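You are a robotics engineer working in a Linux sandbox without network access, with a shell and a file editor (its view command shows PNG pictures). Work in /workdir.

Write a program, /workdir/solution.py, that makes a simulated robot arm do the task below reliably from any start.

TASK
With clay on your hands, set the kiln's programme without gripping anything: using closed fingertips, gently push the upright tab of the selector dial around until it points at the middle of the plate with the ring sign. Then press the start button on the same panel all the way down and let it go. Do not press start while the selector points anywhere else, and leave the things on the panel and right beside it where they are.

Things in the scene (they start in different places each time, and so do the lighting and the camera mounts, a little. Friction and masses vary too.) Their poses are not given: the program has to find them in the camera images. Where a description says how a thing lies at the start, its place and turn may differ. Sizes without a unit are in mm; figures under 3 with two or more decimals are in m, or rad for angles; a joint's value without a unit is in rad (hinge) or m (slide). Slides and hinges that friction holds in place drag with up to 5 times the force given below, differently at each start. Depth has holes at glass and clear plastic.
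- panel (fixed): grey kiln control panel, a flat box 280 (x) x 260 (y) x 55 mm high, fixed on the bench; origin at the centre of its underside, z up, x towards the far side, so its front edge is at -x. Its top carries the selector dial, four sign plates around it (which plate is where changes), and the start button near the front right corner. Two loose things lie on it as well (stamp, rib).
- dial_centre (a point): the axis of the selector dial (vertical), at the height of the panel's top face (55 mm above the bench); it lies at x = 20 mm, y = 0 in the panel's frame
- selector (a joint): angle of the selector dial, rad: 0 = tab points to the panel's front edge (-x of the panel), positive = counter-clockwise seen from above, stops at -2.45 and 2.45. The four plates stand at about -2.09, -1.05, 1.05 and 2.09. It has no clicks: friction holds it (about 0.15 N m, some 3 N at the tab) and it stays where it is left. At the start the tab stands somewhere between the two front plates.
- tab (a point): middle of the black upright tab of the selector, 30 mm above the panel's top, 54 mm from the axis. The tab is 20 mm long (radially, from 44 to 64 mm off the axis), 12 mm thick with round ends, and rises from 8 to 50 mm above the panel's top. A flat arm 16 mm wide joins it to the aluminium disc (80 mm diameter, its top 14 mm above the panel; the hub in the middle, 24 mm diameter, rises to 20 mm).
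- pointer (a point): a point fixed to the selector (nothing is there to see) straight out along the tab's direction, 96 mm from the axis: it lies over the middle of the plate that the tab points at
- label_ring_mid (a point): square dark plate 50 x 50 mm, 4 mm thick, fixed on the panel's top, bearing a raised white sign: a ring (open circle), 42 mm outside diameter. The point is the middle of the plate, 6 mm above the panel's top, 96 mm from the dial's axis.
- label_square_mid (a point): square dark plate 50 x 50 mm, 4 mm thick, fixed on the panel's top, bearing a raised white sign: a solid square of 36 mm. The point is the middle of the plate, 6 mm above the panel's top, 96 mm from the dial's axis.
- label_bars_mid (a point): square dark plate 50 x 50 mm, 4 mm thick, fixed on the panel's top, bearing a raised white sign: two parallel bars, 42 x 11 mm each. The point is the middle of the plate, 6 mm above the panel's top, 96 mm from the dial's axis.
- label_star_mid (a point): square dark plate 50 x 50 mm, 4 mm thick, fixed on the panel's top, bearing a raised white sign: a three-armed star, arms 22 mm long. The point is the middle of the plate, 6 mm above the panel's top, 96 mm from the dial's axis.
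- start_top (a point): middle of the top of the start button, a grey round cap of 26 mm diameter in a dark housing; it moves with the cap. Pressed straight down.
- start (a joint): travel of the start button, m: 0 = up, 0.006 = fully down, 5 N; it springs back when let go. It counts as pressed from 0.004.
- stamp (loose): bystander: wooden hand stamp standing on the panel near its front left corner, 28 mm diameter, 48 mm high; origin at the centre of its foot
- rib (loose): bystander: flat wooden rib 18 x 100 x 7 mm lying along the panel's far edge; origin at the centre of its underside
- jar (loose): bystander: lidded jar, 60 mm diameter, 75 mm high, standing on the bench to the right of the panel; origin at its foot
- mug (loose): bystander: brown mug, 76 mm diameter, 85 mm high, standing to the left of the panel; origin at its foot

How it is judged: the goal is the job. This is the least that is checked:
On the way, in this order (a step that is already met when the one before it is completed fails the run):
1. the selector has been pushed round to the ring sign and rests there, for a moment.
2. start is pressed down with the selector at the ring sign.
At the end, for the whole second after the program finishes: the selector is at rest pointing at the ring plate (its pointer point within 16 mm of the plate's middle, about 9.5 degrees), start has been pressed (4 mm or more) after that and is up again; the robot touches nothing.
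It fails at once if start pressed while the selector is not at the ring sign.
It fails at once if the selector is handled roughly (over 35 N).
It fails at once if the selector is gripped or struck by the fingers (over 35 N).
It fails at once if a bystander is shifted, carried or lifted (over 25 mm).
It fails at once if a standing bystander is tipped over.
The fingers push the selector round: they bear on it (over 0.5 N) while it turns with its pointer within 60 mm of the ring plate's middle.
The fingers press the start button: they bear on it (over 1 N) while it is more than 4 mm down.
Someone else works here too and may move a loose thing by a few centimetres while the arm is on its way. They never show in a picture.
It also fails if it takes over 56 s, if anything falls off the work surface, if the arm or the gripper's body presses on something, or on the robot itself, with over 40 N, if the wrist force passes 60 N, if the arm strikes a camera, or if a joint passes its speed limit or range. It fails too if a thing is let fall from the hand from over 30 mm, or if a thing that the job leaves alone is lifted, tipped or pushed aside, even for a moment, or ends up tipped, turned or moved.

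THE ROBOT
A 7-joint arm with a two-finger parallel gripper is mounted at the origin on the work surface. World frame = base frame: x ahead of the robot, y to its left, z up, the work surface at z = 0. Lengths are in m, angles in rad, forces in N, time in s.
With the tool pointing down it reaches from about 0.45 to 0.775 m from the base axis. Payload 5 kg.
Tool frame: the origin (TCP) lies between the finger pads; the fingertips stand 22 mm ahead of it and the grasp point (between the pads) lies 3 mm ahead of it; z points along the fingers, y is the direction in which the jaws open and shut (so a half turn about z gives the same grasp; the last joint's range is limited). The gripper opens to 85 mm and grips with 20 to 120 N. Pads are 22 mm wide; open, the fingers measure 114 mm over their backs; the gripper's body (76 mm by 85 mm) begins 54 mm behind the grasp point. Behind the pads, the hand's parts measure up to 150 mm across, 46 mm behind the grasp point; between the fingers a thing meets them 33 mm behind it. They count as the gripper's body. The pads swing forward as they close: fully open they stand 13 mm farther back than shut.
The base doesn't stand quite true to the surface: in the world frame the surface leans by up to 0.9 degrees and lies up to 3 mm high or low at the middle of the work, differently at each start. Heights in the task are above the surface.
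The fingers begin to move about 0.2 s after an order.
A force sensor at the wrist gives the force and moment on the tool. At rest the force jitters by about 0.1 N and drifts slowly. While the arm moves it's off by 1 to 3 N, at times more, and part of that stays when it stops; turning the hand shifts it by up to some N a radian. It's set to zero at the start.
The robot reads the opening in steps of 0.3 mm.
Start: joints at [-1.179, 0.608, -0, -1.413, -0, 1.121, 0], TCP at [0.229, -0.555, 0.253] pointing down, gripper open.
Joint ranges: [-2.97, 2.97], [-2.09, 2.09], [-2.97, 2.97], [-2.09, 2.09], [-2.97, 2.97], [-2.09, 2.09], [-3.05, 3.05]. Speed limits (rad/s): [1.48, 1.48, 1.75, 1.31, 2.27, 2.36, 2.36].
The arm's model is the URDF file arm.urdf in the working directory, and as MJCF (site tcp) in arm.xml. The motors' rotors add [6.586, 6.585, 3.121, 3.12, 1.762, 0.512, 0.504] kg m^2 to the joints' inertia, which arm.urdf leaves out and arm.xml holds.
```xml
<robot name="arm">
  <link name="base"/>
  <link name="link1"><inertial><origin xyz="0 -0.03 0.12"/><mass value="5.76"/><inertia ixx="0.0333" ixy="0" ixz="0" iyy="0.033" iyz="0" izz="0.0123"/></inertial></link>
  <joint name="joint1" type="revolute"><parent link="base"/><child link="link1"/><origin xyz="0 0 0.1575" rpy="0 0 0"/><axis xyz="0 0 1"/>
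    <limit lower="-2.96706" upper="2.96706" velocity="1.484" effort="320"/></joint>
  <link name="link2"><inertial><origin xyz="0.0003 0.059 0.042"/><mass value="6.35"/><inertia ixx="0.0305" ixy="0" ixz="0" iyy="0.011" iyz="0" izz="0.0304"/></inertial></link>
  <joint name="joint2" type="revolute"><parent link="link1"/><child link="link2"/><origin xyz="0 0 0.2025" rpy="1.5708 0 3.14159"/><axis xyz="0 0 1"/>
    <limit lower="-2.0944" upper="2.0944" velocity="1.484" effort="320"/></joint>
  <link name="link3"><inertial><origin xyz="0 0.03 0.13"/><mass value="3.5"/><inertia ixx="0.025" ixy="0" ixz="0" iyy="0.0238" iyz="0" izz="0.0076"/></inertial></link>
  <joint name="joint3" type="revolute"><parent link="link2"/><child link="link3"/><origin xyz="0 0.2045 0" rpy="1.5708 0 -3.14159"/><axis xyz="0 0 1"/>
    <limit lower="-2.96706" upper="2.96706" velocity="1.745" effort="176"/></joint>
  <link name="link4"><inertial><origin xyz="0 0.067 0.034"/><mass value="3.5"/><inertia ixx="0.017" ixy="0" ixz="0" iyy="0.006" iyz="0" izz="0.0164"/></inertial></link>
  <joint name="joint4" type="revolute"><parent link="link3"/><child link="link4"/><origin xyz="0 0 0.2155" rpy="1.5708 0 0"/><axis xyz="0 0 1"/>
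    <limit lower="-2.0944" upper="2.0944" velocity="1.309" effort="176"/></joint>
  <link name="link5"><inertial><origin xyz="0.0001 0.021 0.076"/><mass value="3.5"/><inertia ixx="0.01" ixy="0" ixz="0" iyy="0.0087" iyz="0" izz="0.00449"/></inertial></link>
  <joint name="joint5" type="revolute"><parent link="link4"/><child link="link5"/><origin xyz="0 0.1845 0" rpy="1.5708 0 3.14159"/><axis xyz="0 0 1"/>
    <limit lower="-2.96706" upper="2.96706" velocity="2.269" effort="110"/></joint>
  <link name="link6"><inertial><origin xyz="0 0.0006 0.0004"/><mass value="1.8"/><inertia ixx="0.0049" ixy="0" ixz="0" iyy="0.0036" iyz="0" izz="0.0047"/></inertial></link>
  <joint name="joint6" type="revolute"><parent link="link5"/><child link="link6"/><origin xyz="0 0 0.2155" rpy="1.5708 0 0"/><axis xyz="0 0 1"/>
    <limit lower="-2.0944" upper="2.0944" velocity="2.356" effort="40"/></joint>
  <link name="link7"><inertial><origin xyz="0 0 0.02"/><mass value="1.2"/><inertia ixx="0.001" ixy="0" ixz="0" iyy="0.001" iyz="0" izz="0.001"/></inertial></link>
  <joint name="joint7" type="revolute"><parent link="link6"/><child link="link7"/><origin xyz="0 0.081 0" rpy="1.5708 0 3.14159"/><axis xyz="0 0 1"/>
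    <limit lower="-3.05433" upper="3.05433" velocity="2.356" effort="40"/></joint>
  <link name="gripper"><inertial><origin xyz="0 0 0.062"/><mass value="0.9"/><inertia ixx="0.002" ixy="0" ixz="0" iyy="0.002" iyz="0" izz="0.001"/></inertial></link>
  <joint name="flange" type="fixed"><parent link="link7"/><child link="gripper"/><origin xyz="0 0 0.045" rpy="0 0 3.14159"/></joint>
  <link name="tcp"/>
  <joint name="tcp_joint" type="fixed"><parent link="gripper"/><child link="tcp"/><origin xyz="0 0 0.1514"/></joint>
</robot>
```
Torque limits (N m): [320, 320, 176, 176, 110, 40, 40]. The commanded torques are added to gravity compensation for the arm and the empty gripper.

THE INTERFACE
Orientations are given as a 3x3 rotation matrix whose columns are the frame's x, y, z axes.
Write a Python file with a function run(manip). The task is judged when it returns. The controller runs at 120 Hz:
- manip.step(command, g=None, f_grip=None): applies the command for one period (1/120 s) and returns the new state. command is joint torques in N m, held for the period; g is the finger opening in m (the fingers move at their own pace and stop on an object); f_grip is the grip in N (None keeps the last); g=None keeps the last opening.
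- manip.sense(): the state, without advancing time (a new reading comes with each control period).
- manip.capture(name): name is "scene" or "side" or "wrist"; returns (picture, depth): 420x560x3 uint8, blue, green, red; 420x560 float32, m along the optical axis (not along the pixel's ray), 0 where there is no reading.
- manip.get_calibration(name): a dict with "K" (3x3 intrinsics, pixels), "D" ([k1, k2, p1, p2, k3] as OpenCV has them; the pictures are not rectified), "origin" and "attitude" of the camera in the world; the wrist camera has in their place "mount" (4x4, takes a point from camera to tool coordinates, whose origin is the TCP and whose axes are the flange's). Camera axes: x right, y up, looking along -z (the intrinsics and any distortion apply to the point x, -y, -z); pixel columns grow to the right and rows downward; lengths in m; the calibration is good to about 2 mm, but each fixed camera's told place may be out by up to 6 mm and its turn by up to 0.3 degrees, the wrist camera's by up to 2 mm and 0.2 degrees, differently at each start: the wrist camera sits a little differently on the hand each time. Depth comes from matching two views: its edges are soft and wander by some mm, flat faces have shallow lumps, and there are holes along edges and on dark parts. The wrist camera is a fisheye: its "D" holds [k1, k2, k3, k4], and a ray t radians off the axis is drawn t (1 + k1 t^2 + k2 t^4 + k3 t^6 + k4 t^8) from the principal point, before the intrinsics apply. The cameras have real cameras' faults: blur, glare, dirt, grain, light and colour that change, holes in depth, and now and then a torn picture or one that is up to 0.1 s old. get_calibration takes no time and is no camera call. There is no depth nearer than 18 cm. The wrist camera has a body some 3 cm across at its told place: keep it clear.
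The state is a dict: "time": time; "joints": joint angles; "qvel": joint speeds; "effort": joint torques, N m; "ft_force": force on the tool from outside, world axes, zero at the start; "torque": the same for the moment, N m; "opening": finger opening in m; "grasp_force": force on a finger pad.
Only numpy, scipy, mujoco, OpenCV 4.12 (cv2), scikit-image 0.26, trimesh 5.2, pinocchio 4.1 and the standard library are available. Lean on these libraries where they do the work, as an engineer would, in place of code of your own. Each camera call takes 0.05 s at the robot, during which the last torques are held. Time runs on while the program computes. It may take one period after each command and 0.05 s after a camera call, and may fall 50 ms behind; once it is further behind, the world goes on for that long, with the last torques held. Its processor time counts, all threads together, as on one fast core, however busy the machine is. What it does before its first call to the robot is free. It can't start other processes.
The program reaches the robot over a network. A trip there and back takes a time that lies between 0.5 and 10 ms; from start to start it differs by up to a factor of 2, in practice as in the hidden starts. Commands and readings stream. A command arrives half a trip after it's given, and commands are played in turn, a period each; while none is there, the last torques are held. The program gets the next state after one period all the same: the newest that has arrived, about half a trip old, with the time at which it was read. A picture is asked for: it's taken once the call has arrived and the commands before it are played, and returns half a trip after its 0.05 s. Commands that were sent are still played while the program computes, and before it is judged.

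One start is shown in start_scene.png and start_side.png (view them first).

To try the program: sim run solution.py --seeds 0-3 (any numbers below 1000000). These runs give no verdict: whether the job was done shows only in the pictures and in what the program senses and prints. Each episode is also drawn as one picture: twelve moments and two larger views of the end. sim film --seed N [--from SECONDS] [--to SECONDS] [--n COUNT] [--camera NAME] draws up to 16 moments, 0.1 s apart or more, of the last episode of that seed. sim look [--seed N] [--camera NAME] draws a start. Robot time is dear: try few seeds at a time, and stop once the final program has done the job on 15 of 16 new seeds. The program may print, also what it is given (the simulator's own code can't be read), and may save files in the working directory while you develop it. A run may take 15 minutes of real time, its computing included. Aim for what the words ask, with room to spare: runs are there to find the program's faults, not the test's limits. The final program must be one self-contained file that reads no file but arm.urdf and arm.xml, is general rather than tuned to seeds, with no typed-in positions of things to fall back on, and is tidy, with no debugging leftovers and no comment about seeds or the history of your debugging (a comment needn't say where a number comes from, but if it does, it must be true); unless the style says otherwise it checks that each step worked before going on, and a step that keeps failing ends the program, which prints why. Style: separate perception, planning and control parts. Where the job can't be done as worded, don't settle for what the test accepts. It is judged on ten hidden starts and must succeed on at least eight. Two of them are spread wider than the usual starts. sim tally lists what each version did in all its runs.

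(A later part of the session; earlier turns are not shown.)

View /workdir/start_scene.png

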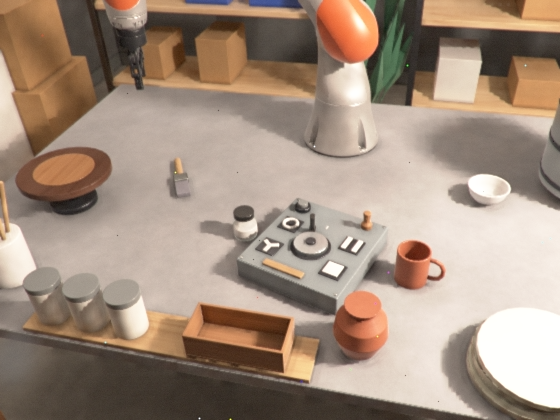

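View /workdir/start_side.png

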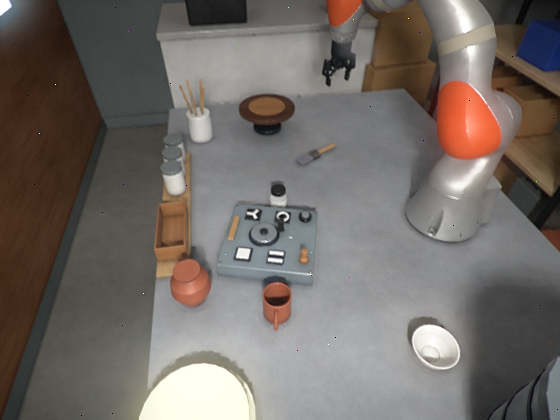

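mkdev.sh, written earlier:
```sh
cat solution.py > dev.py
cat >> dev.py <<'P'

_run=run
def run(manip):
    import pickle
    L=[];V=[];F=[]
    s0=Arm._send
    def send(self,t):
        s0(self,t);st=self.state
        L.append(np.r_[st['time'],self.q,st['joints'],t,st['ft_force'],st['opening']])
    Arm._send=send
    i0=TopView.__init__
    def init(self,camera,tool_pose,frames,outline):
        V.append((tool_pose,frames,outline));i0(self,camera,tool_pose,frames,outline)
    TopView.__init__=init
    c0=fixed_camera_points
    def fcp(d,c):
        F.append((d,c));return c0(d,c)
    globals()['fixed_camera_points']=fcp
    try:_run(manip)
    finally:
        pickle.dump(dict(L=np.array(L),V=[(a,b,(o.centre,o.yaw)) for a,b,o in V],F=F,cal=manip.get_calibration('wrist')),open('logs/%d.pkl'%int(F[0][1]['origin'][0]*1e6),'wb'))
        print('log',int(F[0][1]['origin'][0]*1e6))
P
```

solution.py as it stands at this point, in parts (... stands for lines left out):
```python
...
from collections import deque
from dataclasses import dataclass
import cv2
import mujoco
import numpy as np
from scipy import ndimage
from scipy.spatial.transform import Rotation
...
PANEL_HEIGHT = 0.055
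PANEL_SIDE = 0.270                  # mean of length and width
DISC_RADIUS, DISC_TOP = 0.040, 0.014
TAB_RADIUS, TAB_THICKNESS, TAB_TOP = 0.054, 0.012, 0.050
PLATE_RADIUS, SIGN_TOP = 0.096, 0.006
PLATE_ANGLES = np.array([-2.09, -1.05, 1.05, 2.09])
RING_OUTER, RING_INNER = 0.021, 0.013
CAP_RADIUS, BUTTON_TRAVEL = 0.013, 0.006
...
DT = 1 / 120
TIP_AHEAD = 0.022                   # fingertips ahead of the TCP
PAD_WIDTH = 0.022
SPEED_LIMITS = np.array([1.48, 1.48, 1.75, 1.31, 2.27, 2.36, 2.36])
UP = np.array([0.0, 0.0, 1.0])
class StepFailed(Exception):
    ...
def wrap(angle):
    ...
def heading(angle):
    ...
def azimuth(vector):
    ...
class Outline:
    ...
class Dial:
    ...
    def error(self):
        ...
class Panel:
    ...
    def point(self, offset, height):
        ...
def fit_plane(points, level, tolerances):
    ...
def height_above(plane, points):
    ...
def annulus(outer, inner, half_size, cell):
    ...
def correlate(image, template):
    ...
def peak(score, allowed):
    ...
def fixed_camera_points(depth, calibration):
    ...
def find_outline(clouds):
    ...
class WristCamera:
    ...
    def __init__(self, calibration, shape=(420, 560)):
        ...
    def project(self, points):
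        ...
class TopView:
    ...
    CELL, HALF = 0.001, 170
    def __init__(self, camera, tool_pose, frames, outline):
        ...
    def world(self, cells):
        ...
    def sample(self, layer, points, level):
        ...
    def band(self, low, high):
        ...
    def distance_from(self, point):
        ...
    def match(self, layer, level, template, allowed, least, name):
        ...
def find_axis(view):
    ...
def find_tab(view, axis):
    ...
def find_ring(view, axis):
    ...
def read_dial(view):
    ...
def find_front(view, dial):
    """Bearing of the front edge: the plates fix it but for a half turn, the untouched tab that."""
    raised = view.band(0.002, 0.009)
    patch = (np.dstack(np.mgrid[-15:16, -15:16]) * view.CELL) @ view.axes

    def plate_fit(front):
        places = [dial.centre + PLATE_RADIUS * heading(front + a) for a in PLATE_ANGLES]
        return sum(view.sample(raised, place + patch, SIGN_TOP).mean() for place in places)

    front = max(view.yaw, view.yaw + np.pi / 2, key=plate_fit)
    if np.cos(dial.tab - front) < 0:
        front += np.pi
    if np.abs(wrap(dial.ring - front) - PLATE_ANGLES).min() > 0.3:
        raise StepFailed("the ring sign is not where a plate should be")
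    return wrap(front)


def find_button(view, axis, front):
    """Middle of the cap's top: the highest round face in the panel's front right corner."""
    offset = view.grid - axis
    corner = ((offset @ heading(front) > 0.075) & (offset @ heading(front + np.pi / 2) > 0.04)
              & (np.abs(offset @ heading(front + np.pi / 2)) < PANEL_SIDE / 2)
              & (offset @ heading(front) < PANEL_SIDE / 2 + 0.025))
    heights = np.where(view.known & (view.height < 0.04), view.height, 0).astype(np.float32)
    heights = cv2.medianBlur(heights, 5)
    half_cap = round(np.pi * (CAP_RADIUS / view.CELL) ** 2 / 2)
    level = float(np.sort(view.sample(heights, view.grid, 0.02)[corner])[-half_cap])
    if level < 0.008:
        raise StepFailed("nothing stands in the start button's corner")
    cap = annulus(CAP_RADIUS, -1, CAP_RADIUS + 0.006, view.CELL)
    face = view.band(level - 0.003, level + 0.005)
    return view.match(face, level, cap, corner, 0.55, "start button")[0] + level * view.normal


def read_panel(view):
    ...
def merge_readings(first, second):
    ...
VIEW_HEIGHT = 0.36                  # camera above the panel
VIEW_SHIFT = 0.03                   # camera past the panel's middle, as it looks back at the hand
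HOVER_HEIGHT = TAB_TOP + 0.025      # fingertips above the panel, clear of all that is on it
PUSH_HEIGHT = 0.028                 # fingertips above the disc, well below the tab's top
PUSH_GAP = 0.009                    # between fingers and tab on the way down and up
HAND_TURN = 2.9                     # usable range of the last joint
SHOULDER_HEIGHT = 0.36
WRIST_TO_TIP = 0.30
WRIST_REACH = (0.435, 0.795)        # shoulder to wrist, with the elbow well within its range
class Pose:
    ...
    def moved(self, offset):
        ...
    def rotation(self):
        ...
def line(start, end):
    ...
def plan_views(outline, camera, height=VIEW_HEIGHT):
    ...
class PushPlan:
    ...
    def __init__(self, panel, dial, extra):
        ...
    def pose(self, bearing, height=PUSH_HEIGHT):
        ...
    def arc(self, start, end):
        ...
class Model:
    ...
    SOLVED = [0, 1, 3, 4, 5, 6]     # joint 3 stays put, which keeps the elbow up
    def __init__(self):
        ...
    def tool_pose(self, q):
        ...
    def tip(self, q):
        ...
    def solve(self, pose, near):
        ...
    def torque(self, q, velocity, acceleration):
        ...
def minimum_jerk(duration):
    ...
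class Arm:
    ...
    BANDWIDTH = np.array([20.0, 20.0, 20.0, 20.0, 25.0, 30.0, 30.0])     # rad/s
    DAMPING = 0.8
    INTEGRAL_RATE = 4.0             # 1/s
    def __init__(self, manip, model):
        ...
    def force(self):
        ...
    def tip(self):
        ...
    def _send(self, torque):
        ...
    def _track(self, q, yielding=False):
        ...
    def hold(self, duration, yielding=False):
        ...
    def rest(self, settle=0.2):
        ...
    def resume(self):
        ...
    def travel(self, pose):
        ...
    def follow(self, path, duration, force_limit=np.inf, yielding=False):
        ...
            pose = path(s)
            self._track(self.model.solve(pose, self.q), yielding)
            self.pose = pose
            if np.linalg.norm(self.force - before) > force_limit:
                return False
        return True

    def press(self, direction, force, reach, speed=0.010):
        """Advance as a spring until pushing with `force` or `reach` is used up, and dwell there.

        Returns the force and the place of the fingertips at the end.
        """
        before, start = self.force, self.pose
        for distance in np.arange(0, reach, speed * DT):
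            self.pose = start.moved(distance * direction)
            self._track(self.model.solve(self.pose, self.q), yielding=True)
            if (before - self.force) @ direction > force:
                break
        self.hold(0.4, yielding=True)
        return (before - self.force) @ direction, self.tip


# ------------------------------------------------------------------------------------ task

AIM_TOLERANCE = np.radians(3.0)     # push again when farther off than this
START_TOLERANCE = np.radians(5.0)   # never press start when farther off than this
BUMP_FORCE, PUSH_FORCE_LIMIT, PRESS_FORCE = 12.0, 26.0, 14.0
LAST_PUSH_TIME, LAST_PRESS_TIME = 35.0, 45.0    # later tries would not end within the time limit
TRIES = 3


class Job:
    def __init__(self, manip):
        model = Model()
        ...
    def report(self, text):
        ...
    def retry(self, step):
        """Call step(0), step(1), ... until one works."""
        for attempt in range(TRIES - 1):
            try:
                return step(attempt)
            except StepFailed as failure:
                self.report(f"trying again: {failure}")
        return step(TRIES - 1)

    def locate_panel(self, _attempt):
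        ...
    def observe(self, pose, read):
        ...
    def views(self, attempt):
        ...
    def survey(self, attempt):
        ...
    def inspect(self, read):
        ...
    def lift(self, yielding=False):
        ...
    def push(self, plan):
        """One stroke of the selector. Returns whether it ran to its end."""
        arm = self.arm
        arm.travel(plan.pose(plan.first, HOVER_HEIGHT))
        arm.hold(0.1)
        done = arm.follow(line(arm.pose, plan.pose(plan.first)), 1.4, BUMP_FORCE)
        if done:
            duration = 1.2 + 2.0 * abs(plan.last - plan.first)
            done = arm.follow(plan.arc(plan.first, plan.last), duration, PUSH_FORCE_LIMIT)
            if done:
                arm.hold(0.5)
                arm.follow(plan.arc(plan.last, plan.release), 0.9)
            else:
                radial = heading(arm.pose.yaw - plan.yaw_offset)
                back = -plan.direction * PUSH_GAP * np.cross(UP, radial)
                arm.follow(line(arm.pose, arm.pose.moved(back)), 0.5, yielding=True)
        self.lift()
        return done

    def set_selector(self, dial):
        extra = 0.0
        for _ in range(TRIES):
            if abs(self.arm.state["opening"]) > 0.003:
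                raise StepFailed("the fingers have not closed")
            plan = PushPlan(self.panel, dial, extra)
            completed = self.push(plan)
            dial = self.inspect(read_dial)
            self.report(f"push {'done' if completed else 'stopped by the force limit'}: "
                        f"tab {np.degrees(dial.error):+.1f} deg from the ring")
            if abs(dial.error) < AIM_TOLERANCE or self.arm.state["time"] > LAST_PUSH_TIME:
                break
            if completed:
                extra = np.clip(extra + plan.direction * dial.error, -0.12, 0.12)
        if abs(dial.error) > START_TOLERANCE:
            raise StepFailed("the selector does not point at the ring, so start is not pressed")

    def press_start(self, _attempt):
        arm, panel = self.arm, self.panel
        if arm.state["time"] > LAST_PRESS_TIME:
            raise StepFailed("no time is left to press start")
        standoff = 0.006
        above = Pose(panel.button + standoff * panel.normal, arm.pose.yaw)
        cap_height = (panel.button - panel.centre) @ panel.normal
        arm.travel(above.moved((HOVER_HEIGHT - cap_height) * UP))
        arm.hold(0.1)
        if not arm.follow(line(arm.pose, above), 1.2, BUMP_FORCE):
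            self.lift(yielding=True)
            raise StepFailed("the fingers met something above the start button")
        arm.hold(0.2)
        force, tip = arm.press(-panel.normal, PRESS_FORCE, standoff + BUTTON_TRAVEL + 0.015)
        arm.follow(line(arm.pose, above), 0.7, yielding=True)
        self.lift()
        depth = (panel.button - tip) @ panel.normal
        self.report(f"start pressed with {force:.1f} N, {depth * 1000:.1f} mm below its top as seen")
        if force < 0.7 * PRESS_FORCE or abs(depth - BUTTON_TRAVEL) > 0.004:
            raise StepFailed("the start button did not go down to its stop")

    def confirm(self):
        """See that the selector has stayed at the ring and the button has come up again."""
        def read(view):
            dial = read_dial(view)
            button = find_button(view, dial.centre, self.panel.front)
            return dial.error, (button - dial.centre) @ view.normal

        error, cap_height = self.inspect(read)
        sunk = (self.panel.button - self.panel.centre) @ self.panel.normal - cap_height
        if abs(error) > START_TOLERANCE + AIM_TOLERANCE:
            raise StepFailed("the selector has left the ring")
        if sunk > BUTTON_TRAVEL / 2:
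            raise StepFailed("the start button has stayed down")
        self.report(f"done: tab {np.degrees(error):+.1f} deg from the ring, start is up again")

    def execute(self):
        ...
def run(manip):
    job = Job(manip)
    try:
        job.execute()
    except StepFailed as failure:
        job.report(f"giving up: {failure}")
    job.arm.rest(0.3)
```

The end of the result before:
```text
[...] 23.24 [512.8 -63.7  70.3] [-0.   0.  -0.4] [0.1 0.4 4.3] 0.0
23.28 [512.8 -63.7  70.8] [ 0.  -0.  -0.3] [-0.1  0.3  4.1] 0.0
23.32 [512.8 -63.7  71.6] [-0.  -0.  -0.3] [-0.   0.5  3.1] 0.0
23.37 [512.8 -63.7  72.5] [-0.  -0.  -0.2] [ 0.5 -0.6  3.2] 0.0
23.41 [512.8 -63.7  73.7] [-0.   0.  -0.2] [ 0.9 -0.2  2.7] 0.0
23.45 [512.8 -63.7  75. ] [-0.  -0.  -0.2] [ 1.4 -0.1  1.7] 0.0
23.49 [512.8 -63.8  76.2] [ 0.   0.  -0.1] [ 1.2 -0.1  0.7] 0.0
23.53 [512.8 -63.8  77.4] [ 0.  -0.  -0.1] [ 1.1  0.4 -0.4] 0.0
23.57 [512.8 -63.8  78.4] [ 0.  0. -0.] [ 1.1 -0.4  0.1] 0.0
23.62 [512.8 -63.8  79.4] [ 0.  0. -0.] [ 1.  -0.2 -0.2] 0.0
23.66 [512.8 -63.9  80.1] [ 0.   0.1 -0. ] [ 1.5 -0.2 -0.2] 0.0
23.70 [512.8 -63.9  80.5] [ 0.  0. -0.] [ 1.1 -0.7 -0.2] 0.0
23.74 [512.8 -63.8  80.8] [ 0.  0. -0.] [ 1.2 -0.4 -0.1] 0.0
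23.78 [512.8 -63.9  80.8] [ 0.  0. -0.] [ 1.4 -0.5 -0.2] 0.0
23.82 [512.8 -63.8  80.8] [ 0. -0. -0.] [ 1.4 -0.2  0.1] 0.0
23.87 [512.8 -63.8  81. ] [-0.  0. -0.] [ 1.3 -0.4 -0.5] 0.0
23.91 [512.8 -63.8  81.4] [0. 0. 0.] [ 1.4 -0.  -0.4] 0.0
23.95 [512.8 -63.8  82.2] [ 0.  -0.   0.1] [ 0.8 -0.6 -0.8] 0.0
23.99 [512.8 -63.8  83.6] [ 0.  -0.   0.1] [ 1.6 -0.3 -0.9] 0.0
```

```bash
cd /workdir; python - <<'E'
s=open('solution.py').read()
a=s.index('    def press(self');b=s.index('# ------------------------------------------------------------------------------------ task')
s=s[:a]+'''    def press(self, direction, force, reach):
        """Advance, slowing as the resistance nears `force`, and dwell on it; stop at `reach`.

        Returns the resistance at the end and the stroke since the fingertips met it.
        """
        speed, touch_force, dwell = 0.010, 1.2, 0.5
        before, start, touch = self.force, self.pose, self.tip
        distance = held = resistance = 0.0
        for _ in range(round(2 * reach / speed / DT)):
            resistance = (before - self.force) @ direction
            if resistance < touch_force:
                touch = self.tip
            if resistance > 0.8 * force:
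                held += DT
            if held > dwell or distance > reach:
                break
            distance += speed * DT * np.clip(1 - resistance / force, -1, 1)
            self.pose = start.moved(distance * direction)
            self._track(self.model.solve(self.pose, self.q), yielding=True)
        return resistance, (self.tip - touch) @ direction


'''+s[b:]
a=s.index('        force, tip = arm.press');b=s.index('    def confirm')
s=s[:a]+'''        force, stroke = arm.press(-panel.normal, PRESS_FORCE, standoff + BUTTON_TRAVEL + 0.008)
        arm.follow(line(arm.pose, above), 0.8, yielding=True)
        self.lift()
        self.report(f"start pushed {stroke * 1000:.1f} mm, ending at {force:.1f} N")
        if force < 0.7 * PRESS_FORCE or stroke < 0.7 * BUTTON_TRAVEL:
            raise StepFailed("the start button did not go down to its stop")

'''+s[b:]
s=s.replace("standoff = 0.006","standoff = 0.009").replace("plan.pose(plan.first)), 1.4,","plan.pose(plan.first)), 1.8,")
open('solution.py','w').write(s)
E
cat > reach.py <<'E'
import numpy as np,pickle,glob,solution as S
M=S.Model();cam=S.WristCamera(pickle.load(open(glob.glob('logs/*.pkl')[0],'rb'))['cal'])
rng=np.random.default_rng(0);bad=0;mx=np.zeros(7);vm=np.zeros(7);endc=0
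for i in range(500):
    r=rng.uniform(.48,.75);az=rng.uniform(-.5,.5);yaw=az+rng.uniform(-.75,.75)
    c=r*S.heading(az)+.055*S.UP;ax=c+.02*S.heading(yaw);fr=S.wrap(yaw+np.pi)
    b=ax+.12*S.heading(fr)+.09*S.heading(fr+np.pi/2)+.022*S.UP
    P=S.Panel(ax,S.UP,fr,b);d=S.Dial(ax,S.wrap(fr+rng.uniform(-.95,.95)),S.wrap(fr+rng.choice(S.PLATE_ANGLES)))
    q=np.array([-1.179,.608,0,-1.413,0,1.121,0])
    try:
        for h in(.36,.4,.33):
          for v in S.plan_views(S.Outline(c,S.wrap(4*yaw)/4),cam,h): q=M.solve(v,q);mx=np.maximum(mx,abs(q));q2=M.solve(S.Pose(b-.008*S.UP,v.yaw),q);mx=np.maximum(mx,abs(q2))
        p=S.PushPlan(P,d,0);q=M.solve(p.pose(p.first,.075),q);Q=[]
        T=1.2+2*abs(p.last-p.first)
        for s in S.minimum_jerk(T)[::6]: q=M.solve(p.arc(p.first,p.last)(s),q);Q.append(q)
        mx=np.maximum(mx,abs(np.array(Q)).max(0));vm=np.maximum(vm,abs(np.diff(Q,axis=0)).max(0)*20/S.SPEED_LIMITS)
        endc=max(endc,abs(p.pose(p.last).yaw-p.last-p.yaw_offset))
    except S.StepFailed as e: bad+=1;print(round(r,3),round(yaw-az,2),e)
print(bad,mx.round(2),vm.round(2),endc)
for f in glob.glob('logs/*.pkl'):
    L=pickle.load(open(f,'rb'))['L'];g=np.where(np.diff(L[:,0])>.05)[0]
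    print([(round(L[i+1,0]-L[i,0],2),round(np.linalg.norm(M.tip(L[i+1,8:15])-M.tip(L[i,8:15]))*1e3,2)) for i in g])
E
python reach.py; sh mkdev.sh; sim run dev.py --seeds 0-3
```

```text
0 [0.73 1.3  0.   2.02 0.   1.62 2.9 ] [0.07 0.09 0.   0.21 0.   0.06 0.38] 2.220446049250313e-16
[(np.float64(0.22), np.float64(0.13)), (np.float64(0.22), np.float64(0.2)), (np.float64(0.22), np.float64(0.12)), (np.float64(0.16), np.float64(0.13)), (np.float64(0.21), np.float64(0.28))]
[(np.float64(0.22), np.float64(0.17)), (np.float64(0.22), np.float64(0.12)), (np.float64(0.21), np.float64(0.17)), (np.float64(0.16), np.float64(0.13)), (np.float64(0.17), np.float64(0.06))]
seed 0: ran (34.62 s, 0.33 s of it while the program computed)
  peaks (forces smoothed over 0.04 s; joint_speed as a share of its limit): {'wrist_N': 14.14, 'joint_speed': 0.7}
  printed:
      7.3 s  dial at [ 0.531 -0.075  0.059], tab at -0.47 rad, ring at +2.12 rad
     24.5 s  push done: tab -0.6 deg from the ring
     31.3 s  start pushed 6.1 mm, ending at 13.9 N
     33.0 s  done: tab -0.4 deg from the ring, start is up again
    log 1545681
seed 1: ran (32.75 s, 0.25 s of it while the program computed)
  peaks (forces smoothed over 0.04 s; joint_speed as a share of its limit): {'wrist_N': 14.99, 'joint_speed': 0.7}
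  printed:
      8.1 s  dial at [0.53  0.195 0.054], tab at -0.42 rad, ring at +1.07 rad
     22.9 s  push done: tab +0.4 deg from the ring
     29.4 s  start pushed 6.0 mm, ending at 14.3 N
     31.1 s  done: tab +0.8 deg from the ring, start is up again
    log 1558675
seed 2: ran (27.12 s, 0.35 s of it while the program computed)
  peaks (forces smoothed over 0.04 s; joint_speed as a share of its limit): {'wrist_N': 14.44, 'joint_speed': 0.7}
  printed:
      7.5 s  dial at [0.613 0.005 0.053], tab at -0.46 rad, ring at -1.03 rad
     17.3 s  push done: tab +0.2 deg from the ring
     23.8 s  start pushed 5.9 mm, ending at 13.7 N
     25.5 s  done: tab +0.0 deg from the ring, start is up again
    log 1562443
seed 3: ran (31.83 s, 0.29 s of it while the program computed)
  peaks (forces smoothed over 0.04 s; joint_speed as a share of its limit): {'wrist_N': 14.64, 'joint_speed': 0.7}
  printed:
      7.6 s  dial at [0.529 0.021 0.053], tab at +0.42 rad, ring at +2.10 rad
     21.9 s  push done: tab -0.1 deg from the ring
     28.6 s  start pushed 6.1 mm, ending at 13.9 N
     30.2 s  done: tab -0.1 deg from the ring, start is up again
    log 1550881
seed 0 drawn, picture: /workdir/pics/film_10_0.png
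seed 1 drawn, picture: /workdir/pics/film_10_1.png
seed 2 drawn, picture: /workdir/pics/film_10_2.png
seed 3 drawn, picture: /workdir/pics/film_10_3.png
4 run
```

```bash
cd /workdir; cat > marg.py <<'E'
import numpy as np,pickle,glob,cv2,solution as S
from scipy import ndimage
p0=S.peak;sc=[]
def pk(s,a):
    r=p0(s,a);m=a&(np.hypot(*(np.indices(s.shape)-r[0][:,None,None]))>40);sc.append((round(float(r[1]),2),round(float(s[m].max()),2) if m.any() else None));return r
S.peak=pk
rng=np.random.default_rng(0)
for f in sorted(glob.glob('logs/*.pkl')):
    d=pickle.load(open(f,'rb'));cam=S.WristCamera(d['cal'])
    sc.clear();S.find_outline([S.fixed_camera_points(*x) for x in d['F']]);print(f,max(sc))
    for i,(tp,fr,o) in enumerate(d['V'][:3]):
        v=S.TopView(cam,tp,fr,S.Outline(*o));sc.clear();dl=S.read_dial(v)
        if i==0: front=S.find_front(v,dl)
        b=S.find_button(v,dl.centre,front)
        tabp=dl.centre+.054*S.heading(dl.tab);kn=v.sample(v.known.astype('f4'),v.grid,.05)[v.distance_from(tabp)<.006].mean()
        s=str(sc)
        # degrade: holes on dark parts, glare, blur
        g=v.grey;hole=(g<np.percentile(g[:250],15))&(ndimage.gaussian_filter(rng.normal(size=g.shape),2)>0)
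        yy,xx=np.indices(g.shape);gl=120*np.exp(-((yy-rng.uniform(30,220))**2+(xx-rng.uniform(200,360))**2)/2/50**2)
        fr2=[(np.clip(cv2.GaussianBlur(a,(0,0),2)+gl[...,None],0,255).astype('u1'),np.where(hole,0,z)) for a,z in fr]
        try:
            v2=S.TopView(cam,tp,fr2,S.Outline(*o));d2=S.read_dial(v2);b2=S.find_button(v2,d2.centre,front);r='d %.1f deg %.1f mm'%(np.degrees(d2.error-dl.error),np.linalg.norm(b2-b)*1e3)
        except S.StepFailed as e:r=e
        print('  ',s,'tab known %.2f'%kn,(dl.centre*1e3).round(1),r)
E
python marg.py; sim film --seed 0 --from 11 --to 30 --n 12 --camera wrist
```

```text
logs/1545681.pkl (0.91, 0.42)
   [(0.94, 0.14), (0.86, 0.43), (0.92, 0.26)] tab known 1.00 [531.2 -73.4  58.7] d -1.2 deg 1.0 mm
   [(0.95, 0.15), (0.83, 0.44), (0.94, 0.07)] tab known 1.00 [531.2 -77.2  58.4] d 0.9 deg 0.9 mm
   [(0.94, 0.15), (0.83, 0.44), (0.94, 0.07)] tab known 1.00 [531.8 -77.8  58.5] d -0.3 deg 0.2 mm
logs/1550881.pkl (0.93, 0.41)
   [(0.96, 0.15), (0.94, 0.39), (0.95, 0.1)] tab known 1.00 [529.   22.2  52.6] d -0.6 deg 0.2 mm
   [(0.95, 0.15), (0.94, 0.42), (0.94, 0.1)] tab known 1.00 [528.8  20.5  52.6] d -1.0 deg 0.5 mm
   [(0.94, 0.16), (0.9, 0.41), (0.94, 0.02)] tab known 1.00 [529.3  20.5  52.6] d 0.4 deg 0.9 mm
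logs/1552017.pkl (0.93, 0.35)
   [(0.94, 0.15), (0.93, 0.43), (0.92, 0.14)] tab known 1.00 [637.   15.   54.2] d 0.3 deg 0.2 mm
   [(0.95, 0.14), (0.93, 0.44), (0.92, 0.09)] tab known 1.00 [639.4  16.5  54.2] d -0.2 deg 0.3 mm
   [(0.94, 0.15), (0.92, 0.44), (0.92, 0.14)] tab known 0.99 [637.5  14.9  54.3] d -0.2 deg 0.5 mm
logs/1558675.pkl (0.93, 0.23)
   [(0.95, 0.15), (0.94, 0.41), (0.92, 0.13)] tab known 1.00 [530.4 197.6  53.8] d -0.3 deg 0.4 mm
   [(0.95, 0.15), (0.94, 0.42), (0.92, 0.03)] tab known 1.00 [529.3 192.9  53.8] d 0.1 deg 0.3 mm
   [(0.95, 0.15), (0.94, 0.42), (0.91, 0.13)] tab known 1.00 [530.7 197.2  53.9] d 0.1 deg 0.6 mm
logs/1562443.pkl (0.92, 0.35)
   [(0.95, 0.15), (0.92, 0.45), (0.93, 0.14)] tab known 1.00 [612.4   7.7  53.2] d 1.0 deg 0.2 mm
   [(0.96, 0.16), (0.93, 0.45), (0.94, 0.04)] tab known 1.00 [613.3   2.8  53.3] d -0.5 deg 0.2 mm
   [(0.96, 0.14), (0.94, 0.45), (0.92, 0.03)] tab known 1.00 [613.3   3.2  53.3] d 0.7 deg 0.9 mm
logs/1569210.pkl (0.9, 0.39)
   [(0.95, 0.14), (0.93, 0.42), (0.89, 0.18)] tab known 1.00 [569.9 -35.3  55.9] d -0.9 deg 1.3 mm
   [(0.95, 0.16), (0.95, 0.42), (0.93, 0.07)] tab known 1.00 [569.6 -36.5  55.7] d -0.6 deg 0.1 mm
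   [(0.95, 0.15), (0.95, 0.44), (0.93, 0.07)] tab known 1.00 [570.1 -36.1  55.8] d -1.5 deg 0.6 mm
picture: /workdir/pics/part_0_0.png
```

View /workdir/pics/part_0_0.png

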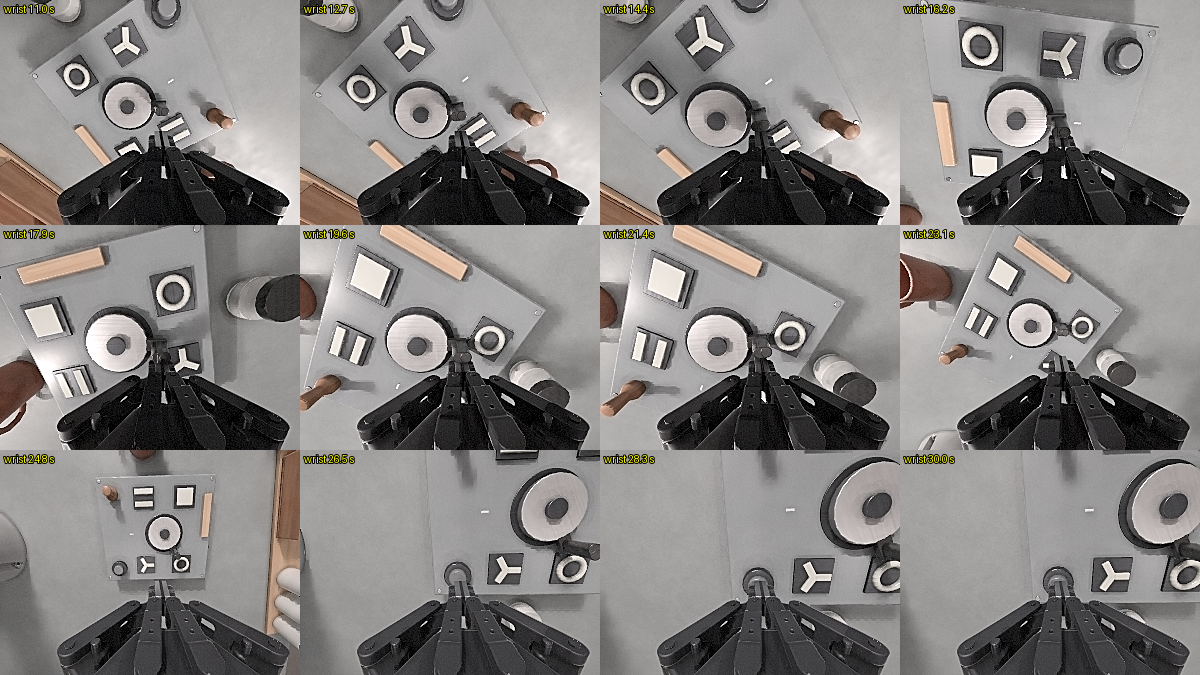

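```bash
cd /workdir; python - <<'E'
s=open('solution.py').read()
s=s.replace("LAST_PUSH_TIME, LAST_PRESS_TIME = 35.0, 45.0    #","LAST_PUSH_TIME, LAST_RETRY_TIME = 35.0, 45.0    #")
s=s.replace('''            except StepFailed as failure:
                self.report(f"trying again''','''            except StepFailed as failure:
                if self.arm.state["time"] > LAST_RETRY_TIME:
                    raise
                self.report(f"trying again''')
s=s.replace('''        if arm.state["time"] > LAST_PRESS_TIME:
            raise StepFailed("no time is left to press start")
''','')
s=s.replace('''"""Bearing of the front edge: the plates fix it but for a half turn, the untouched tab that."""''','''"""Bearing of the front edge: the plates give its axis, the still untouched tab its side."""''')
s=s.replace('''    offset = view.grid - axis
    corner = ((offset @ heading(front) > 0.075) & (offset @ heading(front + np.pi / 2) > 0.04)
              & (np.abs(offset @ heading(front + np.pi / 2)) < PANEL_SIDE / 2)
              & (offset @ heading(front) < PANEL_SIDE / 2 + 0.025))
''','''    forward, right = ((view.grid - axis) @ heading(front + turn) for turn in (0, np.pi / 2))
    corner = (forward > 0.075) & (forward < 0.16) & (right > 0.04) & (right < PANEL_SIDE / 2)
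''')
open('solution.py','w').write(s)
open('fault.py','w').write(s+'''
_p=PushPlan.__init__;_n=[0]
def _i(self,panel,dial,extra):
    _n[0]+=1;_p(self,panel,dial,extra+(0.17 if _n[0]==1 else 0))
PushPlan.__init__=_i
''')
E
sim run fault.py --seeds 6
```

```text
seed 6: ran (48.86 s, 0.34 s of it while the program computed)
  peaks (forces smoothed over 0.04 s; joint_speed as a share of its limit): {'wrist_N': 14.21, 'joint_speed': 0.7}
  printed:
      7.4 s  dial at [ 0.551 -0.056  0.058], tab at +0.29 rad, ring at -1.08 rad
     19.3 s  push done: tab +9.2 deg from the ring
     29.1 s  push done: tab +6.1 deg from the ring
     38.8 s  push done: tab -0.1 deg from the ring
     45.5 s  start pushed 6.0 mm, ending at 14.3 N
     47.2 s  done: tab -0.2 deg from the ring, start is up again
seed 6 drawn, picture: /workdir/pics/film_11_6.png
1 run
```

```bash
cd /workdir; python - <<'E'
s=open('solution.py').read()
s=s.replace('''            if completed:
                extra = np.clip(extra + plan.direction * dial.error, -0.12, 0.12)
''','''            shortfall = plan.direction * dial.error
            extra = min(extra + shortfall, 0.12) if completed and shortfall > 0 else 0.0
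''').replace("= 35.0, 45.0","= 33.0, 45.0")
open('solution.py','w').write(s)
E
sim run solution.py --seeds 100-107
```

```text
seed 100: ran (32.67 s, 0.33 s of it while the program computed)
  peaks (forces smoothed over 0.04 s; joint_speed as a share of its limit): {'wrist_N': 14.06, 'joint_speed': 0.7}
  printed:
      7.4 s  dial at [ 0.583 -0.075  0.055], tab at +0.15 rad, ring at +2.13 rad
     22.6 s  push done: tab +0.2 deg from the ring
     29.3 s  start pushed 6.0 mm, ending at 13.7 N
     31.1 s  done: tab +0.7 deg from the ring, start is up again
seed 101: ran (33.77 s, 0.22 s of it while the program computed)
  peaks (forces smoothed over 0.04 s; joint_speed as a share of its limit): {'wrist_N': 14.33, 'joint_speed': 0.7}
  printed:
      6.9 s  dial at [ 0.526 -0.119  0.053], tab at -0.37 rad, ring at +2.11 rad
     23.8 s  push done: tab -0.4 deg from the ring
     30.4 s  start pushed 6.1 mm, ending at 13.8 N
     32.2 s  done: tab -0.4 deg from the ring, start is up again
seed 102: ran (30.0 s, 0.33 s of it while the program computed)
  peaks (forces smoothed over 0.04 s; joint_speed as a share of its limit): {'wrist_N': 14.14, 'joint_speed': 0.7}
  printed:
      7.9 s  dial at [0.614 0.152 0.051], tab at -0.22 rad, ring at -2.14 rad
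     20.4 s  push done: tab +0.1 deg from the ring
     26.7 s  start pushed 6.0 mm, ending at 14.0 N
     28.4 s  done: tab +0.1 deg from the ring, start is up again
seed 103: ran (29.68 s, 0.36 s of it while the program computed)
  peaks (forces smoothed over 0.04 s; joint_speed as a share of its limit): {'wrist_N': 14.87, 'joint_speed': 0.7}
  printed:
      7.2 s  dial at [ 0.526 -0.075  0.052], tab at -0.18 rad, ring at -2.09 rad
     19.8 s  push done: tab -0.5 deg from the ring
     26.3 s  start pushed 5.6 mm, ending at 13.9 N
     28.1 s  done: tab -0.4 deg from the ring, start is up again
seed 104: ran (30.86 s, 0.26 s of it while the program computed)
  peaks (forces smoothed over 0.04 s; joint_speed as a share of its limit): {'wrist_N': 14.49, 'joint_speed': 0.7}
  printed:
      7.4 s  dial at [ 0.602 -0.004  0.054], tab at -0.02 rad, ring at +1.06 rad
     20.9 s  push done: tab +0.5 deg from the ring
     27.5 s  start pushed 6.0 mm, ending at 13.8 N
     29.2 s  done: tab +0.5 deg from the ring, start is up again
seed 105: ran (30.92 s, 0.35 s of it while the program computed)
  peaks (forces smoothed over 0.04 s; joint_speed as a share of its limit): {'wrist_N': 14.67, 'joint_speed': 0.7}
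  printed:
      8.2 s  dial at [0.524 0.223 0.058], tab at +0.22 rad, ring at +1.04 rad
     21.0 s  push done: tab +0.6 deg from the ring
     27.6 s  start pushed 5.7 mm, ending at 14.1 N
     29.3 s  done: tab +0.8 deg from the ring, start is up again
seed 106: ran (28.94 s, 0.26 s of it while the program computed)
  peaks (forces smoothed over 0.04 s; joint_speed as a share of its limit): {'wrist_N': 14.39, 'joint_speed': 0.7}
  printed:
      7.2 s  dial at [ 0.593 -0.016  0.054], tab at -0.54 rad, ring at -2.06 rad
     19.1 s  push done: tab -0.2 deg from the ring
     25.6 s  start pushed 5.9 mm, ending at 14.2 N
     27.3 s  done: tab -0.3 deg from the ring, start is up again
seed 107: ran (33.41 s, 0.28 s of it while the program computed)
  peaks (forces smoothed over 0.04 s; joint_speed as a share of its limit): {'wrist_N': 14.86, 'joint_speed': 0.7}
  printed:
      7.8 s  dial at [0.549 0.092 0.054], tab at +0.02 rad, ring at +2.11 rad
     23.4 s  push done: tab +0.2 deg from the ring
     30.1 s  start pushed 6.1 mm, ending at 14.2 N
     31.8 s  done: tab +0.2 deg from the ring, start is up again
seed 100 drawn, picture: /workdir/pics/film_19_100.png
seed 101 drawn, picture: /workdir/pics/film_19_101.png
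seed 102 drawn, picture: /workdir/pics/film_19_102.png
seed 103 drawn, picture: /workdir/pics/film_19_103.png
seed 104 drawn, picture: /workdir/pics/film_19_104.png
seed 105 drawn, picture: /workdir/pics/film_19_105.png
seed 106 drawn, picture: /workdir/pics/film_19_106.png
seed 107 drawn, picture: /workdir/pics/film_19_107.png
8 run
```

```bash
cd /workdir; sim run solution.py --seeds 108-115 | grep -v drawn; python -c "
import cv2,numpy as np,glob
T=[]
for s in range(100,116):
    im=cv2.imread(glob.glob(f'pics/film_*_{s}.png')[0]);t=im[675:1000,50:550].copy();cv2.putText(t,str(s),(5,25),0,.8,(0,0,255),2);T.append(t)
cv2.imwrite('v.png',np.vstack([np.hstack(T[i:i+4]) for i in range(0,16,4)]))"
```

View /workdir/v.png

```text
seed 108: ran (29.49 s, 0.43 s of it while the program computed)
  peaks (forces smoothed over 0.04 s; joint_speed as a share of its limit): {'wrist_N': 15.28, 'joint_speed': 0.7}
  printed:
      8.0 s  dial at [0.531 0.115 0.056], tab at +0.51 rad, ring at -1.04 rad
     19.7 s  push done: tab +0.1 deg from the ring
     26.1 s  start pushed 5.9 mm, ending at 14.1 N
     27.9 s  done: tab -0.1 deg from the ring, start is up again
seed 109: ran (34.59 s, 0.39 s of it while the program computed)
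  peaks (forces smoothed over 0.04 s; joint_speed as a share of its limit): {'wrist_N': 14.28, 'joint_speed': 0.7}
  printed:
      7.6 s  dial at [0.617 0.021 0.056], tab at -0.43 rad, ring at +2.09 rad
     24.6 s  push done: tab +0.8 deg from the ring
     31.2 s  start pushed 6.1 mm, ending at 14.0 N
     33.0 s  done: tab +0.5 deg from the ring, start is up again
seed 110: ran (33.41 s, 0.4 s of it while the program computed)
  peaks (forces smoothed over 0.04 s; joint_speed as a share of its limit): {'wrist_N': 18.32, 'joint_speed': 0.7}
  printed:
      7.8 s  dial at [0.65  0.116 0.057], tab at +0.04 rad, ring at +2.14 rad
     23.4 s  push done: tab -0.3 deg from the ring
     30.1 s  start pushed 5.9 mm, ending at 13.7 N
     31.8 s  done: tab +0.2 deg from the ring, start is up again
seed 111: ran (27.41 s, 0.45 s of it while the program computed)
  peaks (forces smoothed over 0.04 s; joint_speed as a share of its limit): {'wrist_N': 15.06, 'joint_speed': 0.7}
  printed:
      7.4 s  dial at [ 0.525 -0.031  0.057], tab at -0.33 rad, ring at -1.05 rad
     17.5 s  push done: tab -0.2 deg from the ring
     24.1 s  start pushed 5.2 mm, ending at 13.9 N
     25.8 s  done: tab -0.0 deg from the ring, start is up again
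seed 112: ran (29.33 s, 0.43 s of it while the program computed)
  peaks (forces smoothed over 0.04 s; joint_speed as a share of its limit): {'wrist_N': 14.18, 'joint_speed': 0.7}
  printed:
      8.0 s  dial at [0.555 0.128 0.053], tab at +0.24 rad, ring at -1.05 rad
     19.2 s  push done: tab -0.4 deg from the ring
     26.0 s  start pushed 6.2 mm, ending at 14.2 N
     27.7 s  done: tab -0.1 deg from the ring, start is up again
seed 113: ran (29.45 s, 0.42 s of it while the program computed)
  peaks (forces smoothed over 0.04 s; joint_speed as a share of its limit): {'wrist_N': 16.7, 'joint_speed': 0.7}
  printed:
      7.0 s  dial at [ 0.596 -0.144  0.056], tab at -0.24 rad, ring at -2.11 rad
     19.5 s  push done: tab -0.8 deg from the ring
     26.1 s  start pushed 5.9 mm, ending at 14.3 N
     27.8 s  done: tab -0.8 deg from the ring, start is up again
seed 114: ran (29.62 s, 0.39 s of it while the program computed)
  peaks (forces smoothed over 0.04 s; joint_speed as a share of its limit): {'wrist_N': 16.05, 'joint_speed': 0.7}
  printed:
      7.2 s  dial at [ 0.564 -0.165  0.052], tab at -0.14 rad, ring at -2.11 rad
     19.9 s  push done: tab +0.3 deg from the ring
     26.3 s  start pushed 6.0 mm, ending at 13.8 N
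     28.0 s  done: tab -0.2 deg from the ring, start is up again
seed 115: ran (29.8 s, 0.46 s of it while the program computed)
  peaks (forces smoothed over 0.04 s; joint_speed as a share of its limit): {'wrist_N': 14.2, 'joint_speed': 0.7}
  printed:
      7.8 s  dial at [0.6   0.152 0.05 ], tab at +0.37 rad, ring at +1.03 rad
     20.0 s  push done: tab +0.1 deg from the ring
     26.4 s  start pushed 6.0 mm, ending at 14.0 N
     28.2 s  done: tab +0.1 deg from the ring, start is up again
8 run
```

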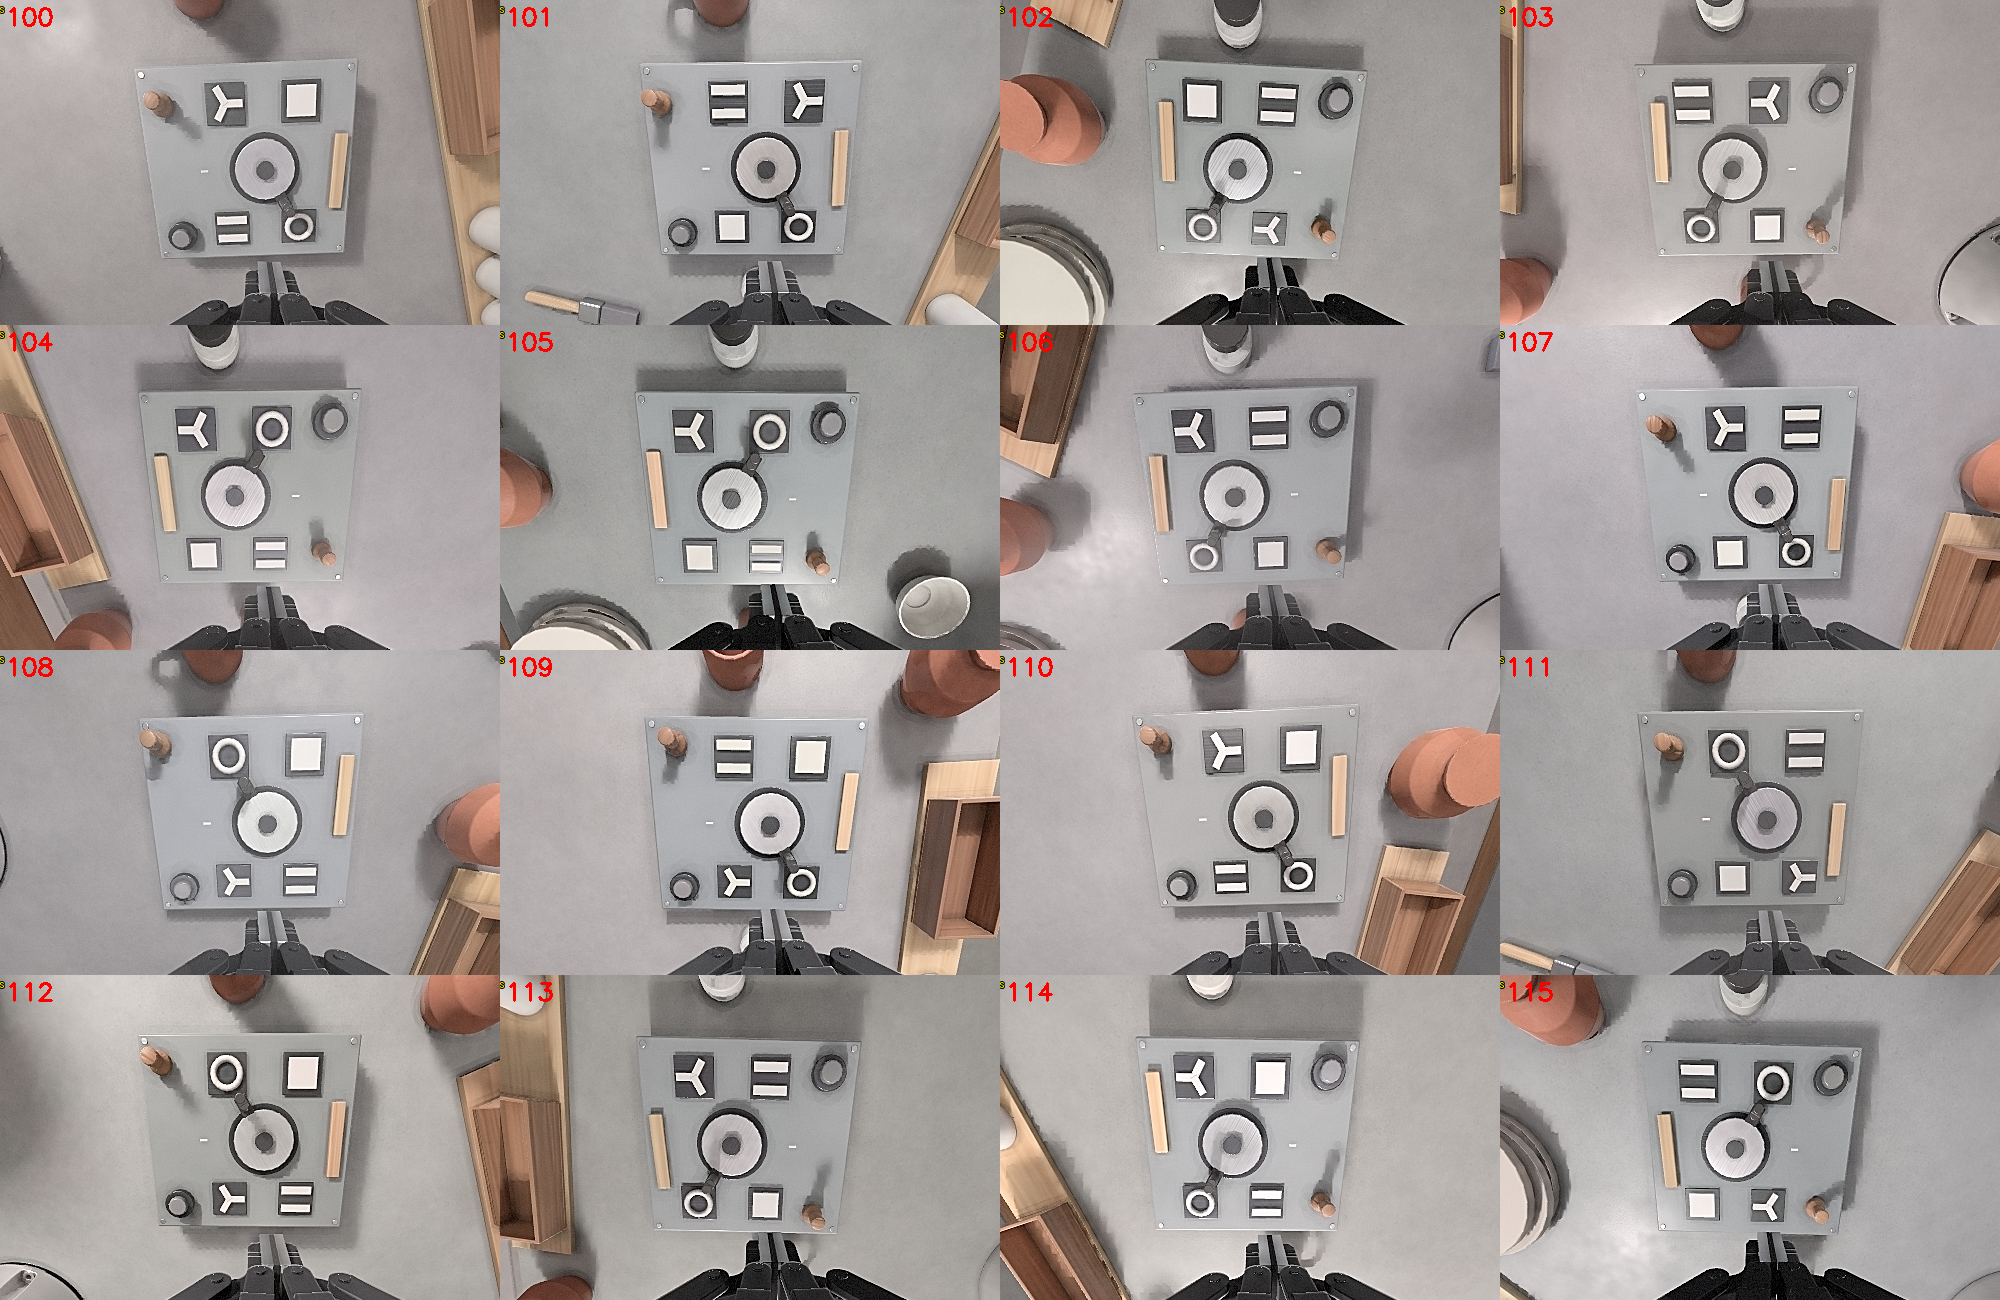

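```bash
cd /workdir; rm -rf an.py base.py d_*.pkl dev.py fault.py logs marg.py mkdev.sh off.py probe.* reach.py tr.py v.png __pycache__; sim tally; ls; grep -n -i "seed\|pickle\|print" solution.py
```

```text
version 1, probe.py: 1 runs, on seeds 0; peak wrist force 0 N, highest fall 0 mm, largest shift of a thing to be left alone 0 mm
version 2, base.py: 3 runs, on seeds 1,4-5; peak wrist force 6 N, highest fall 0 mm, largest shift of a thing to be left alone 0 mm
version 3, dev.py: 2 runs, on seeds 4-5; peak wrist force 14 N, highest fall 0 mm, largest shift of a thing to be left alone 0 mm
version 4, dev.py: 4 runs, on seeds 0-3; peak wrist force 15 N, highest fall 0 mm, largest shift of a thing to be left alone 0 mm
version 5, fault.py: 1 runs, on seeds 6; peak wrist force 14 N, highest fall 0 mm, largest shift of a thing to be left alone 0 mm
version 6, solution.py as it stands: 16 runs, on seeds 100-115; peak wrist force 18 N, highest fall 0 mm, largest shift of a thing to be left alone 0 mm
arm.urdf
arm.xml
pics
solution.py
start_scene.png
start_side.png
581:        print(f"{self.arm.state['time']:5.1f} s  {text}")
```

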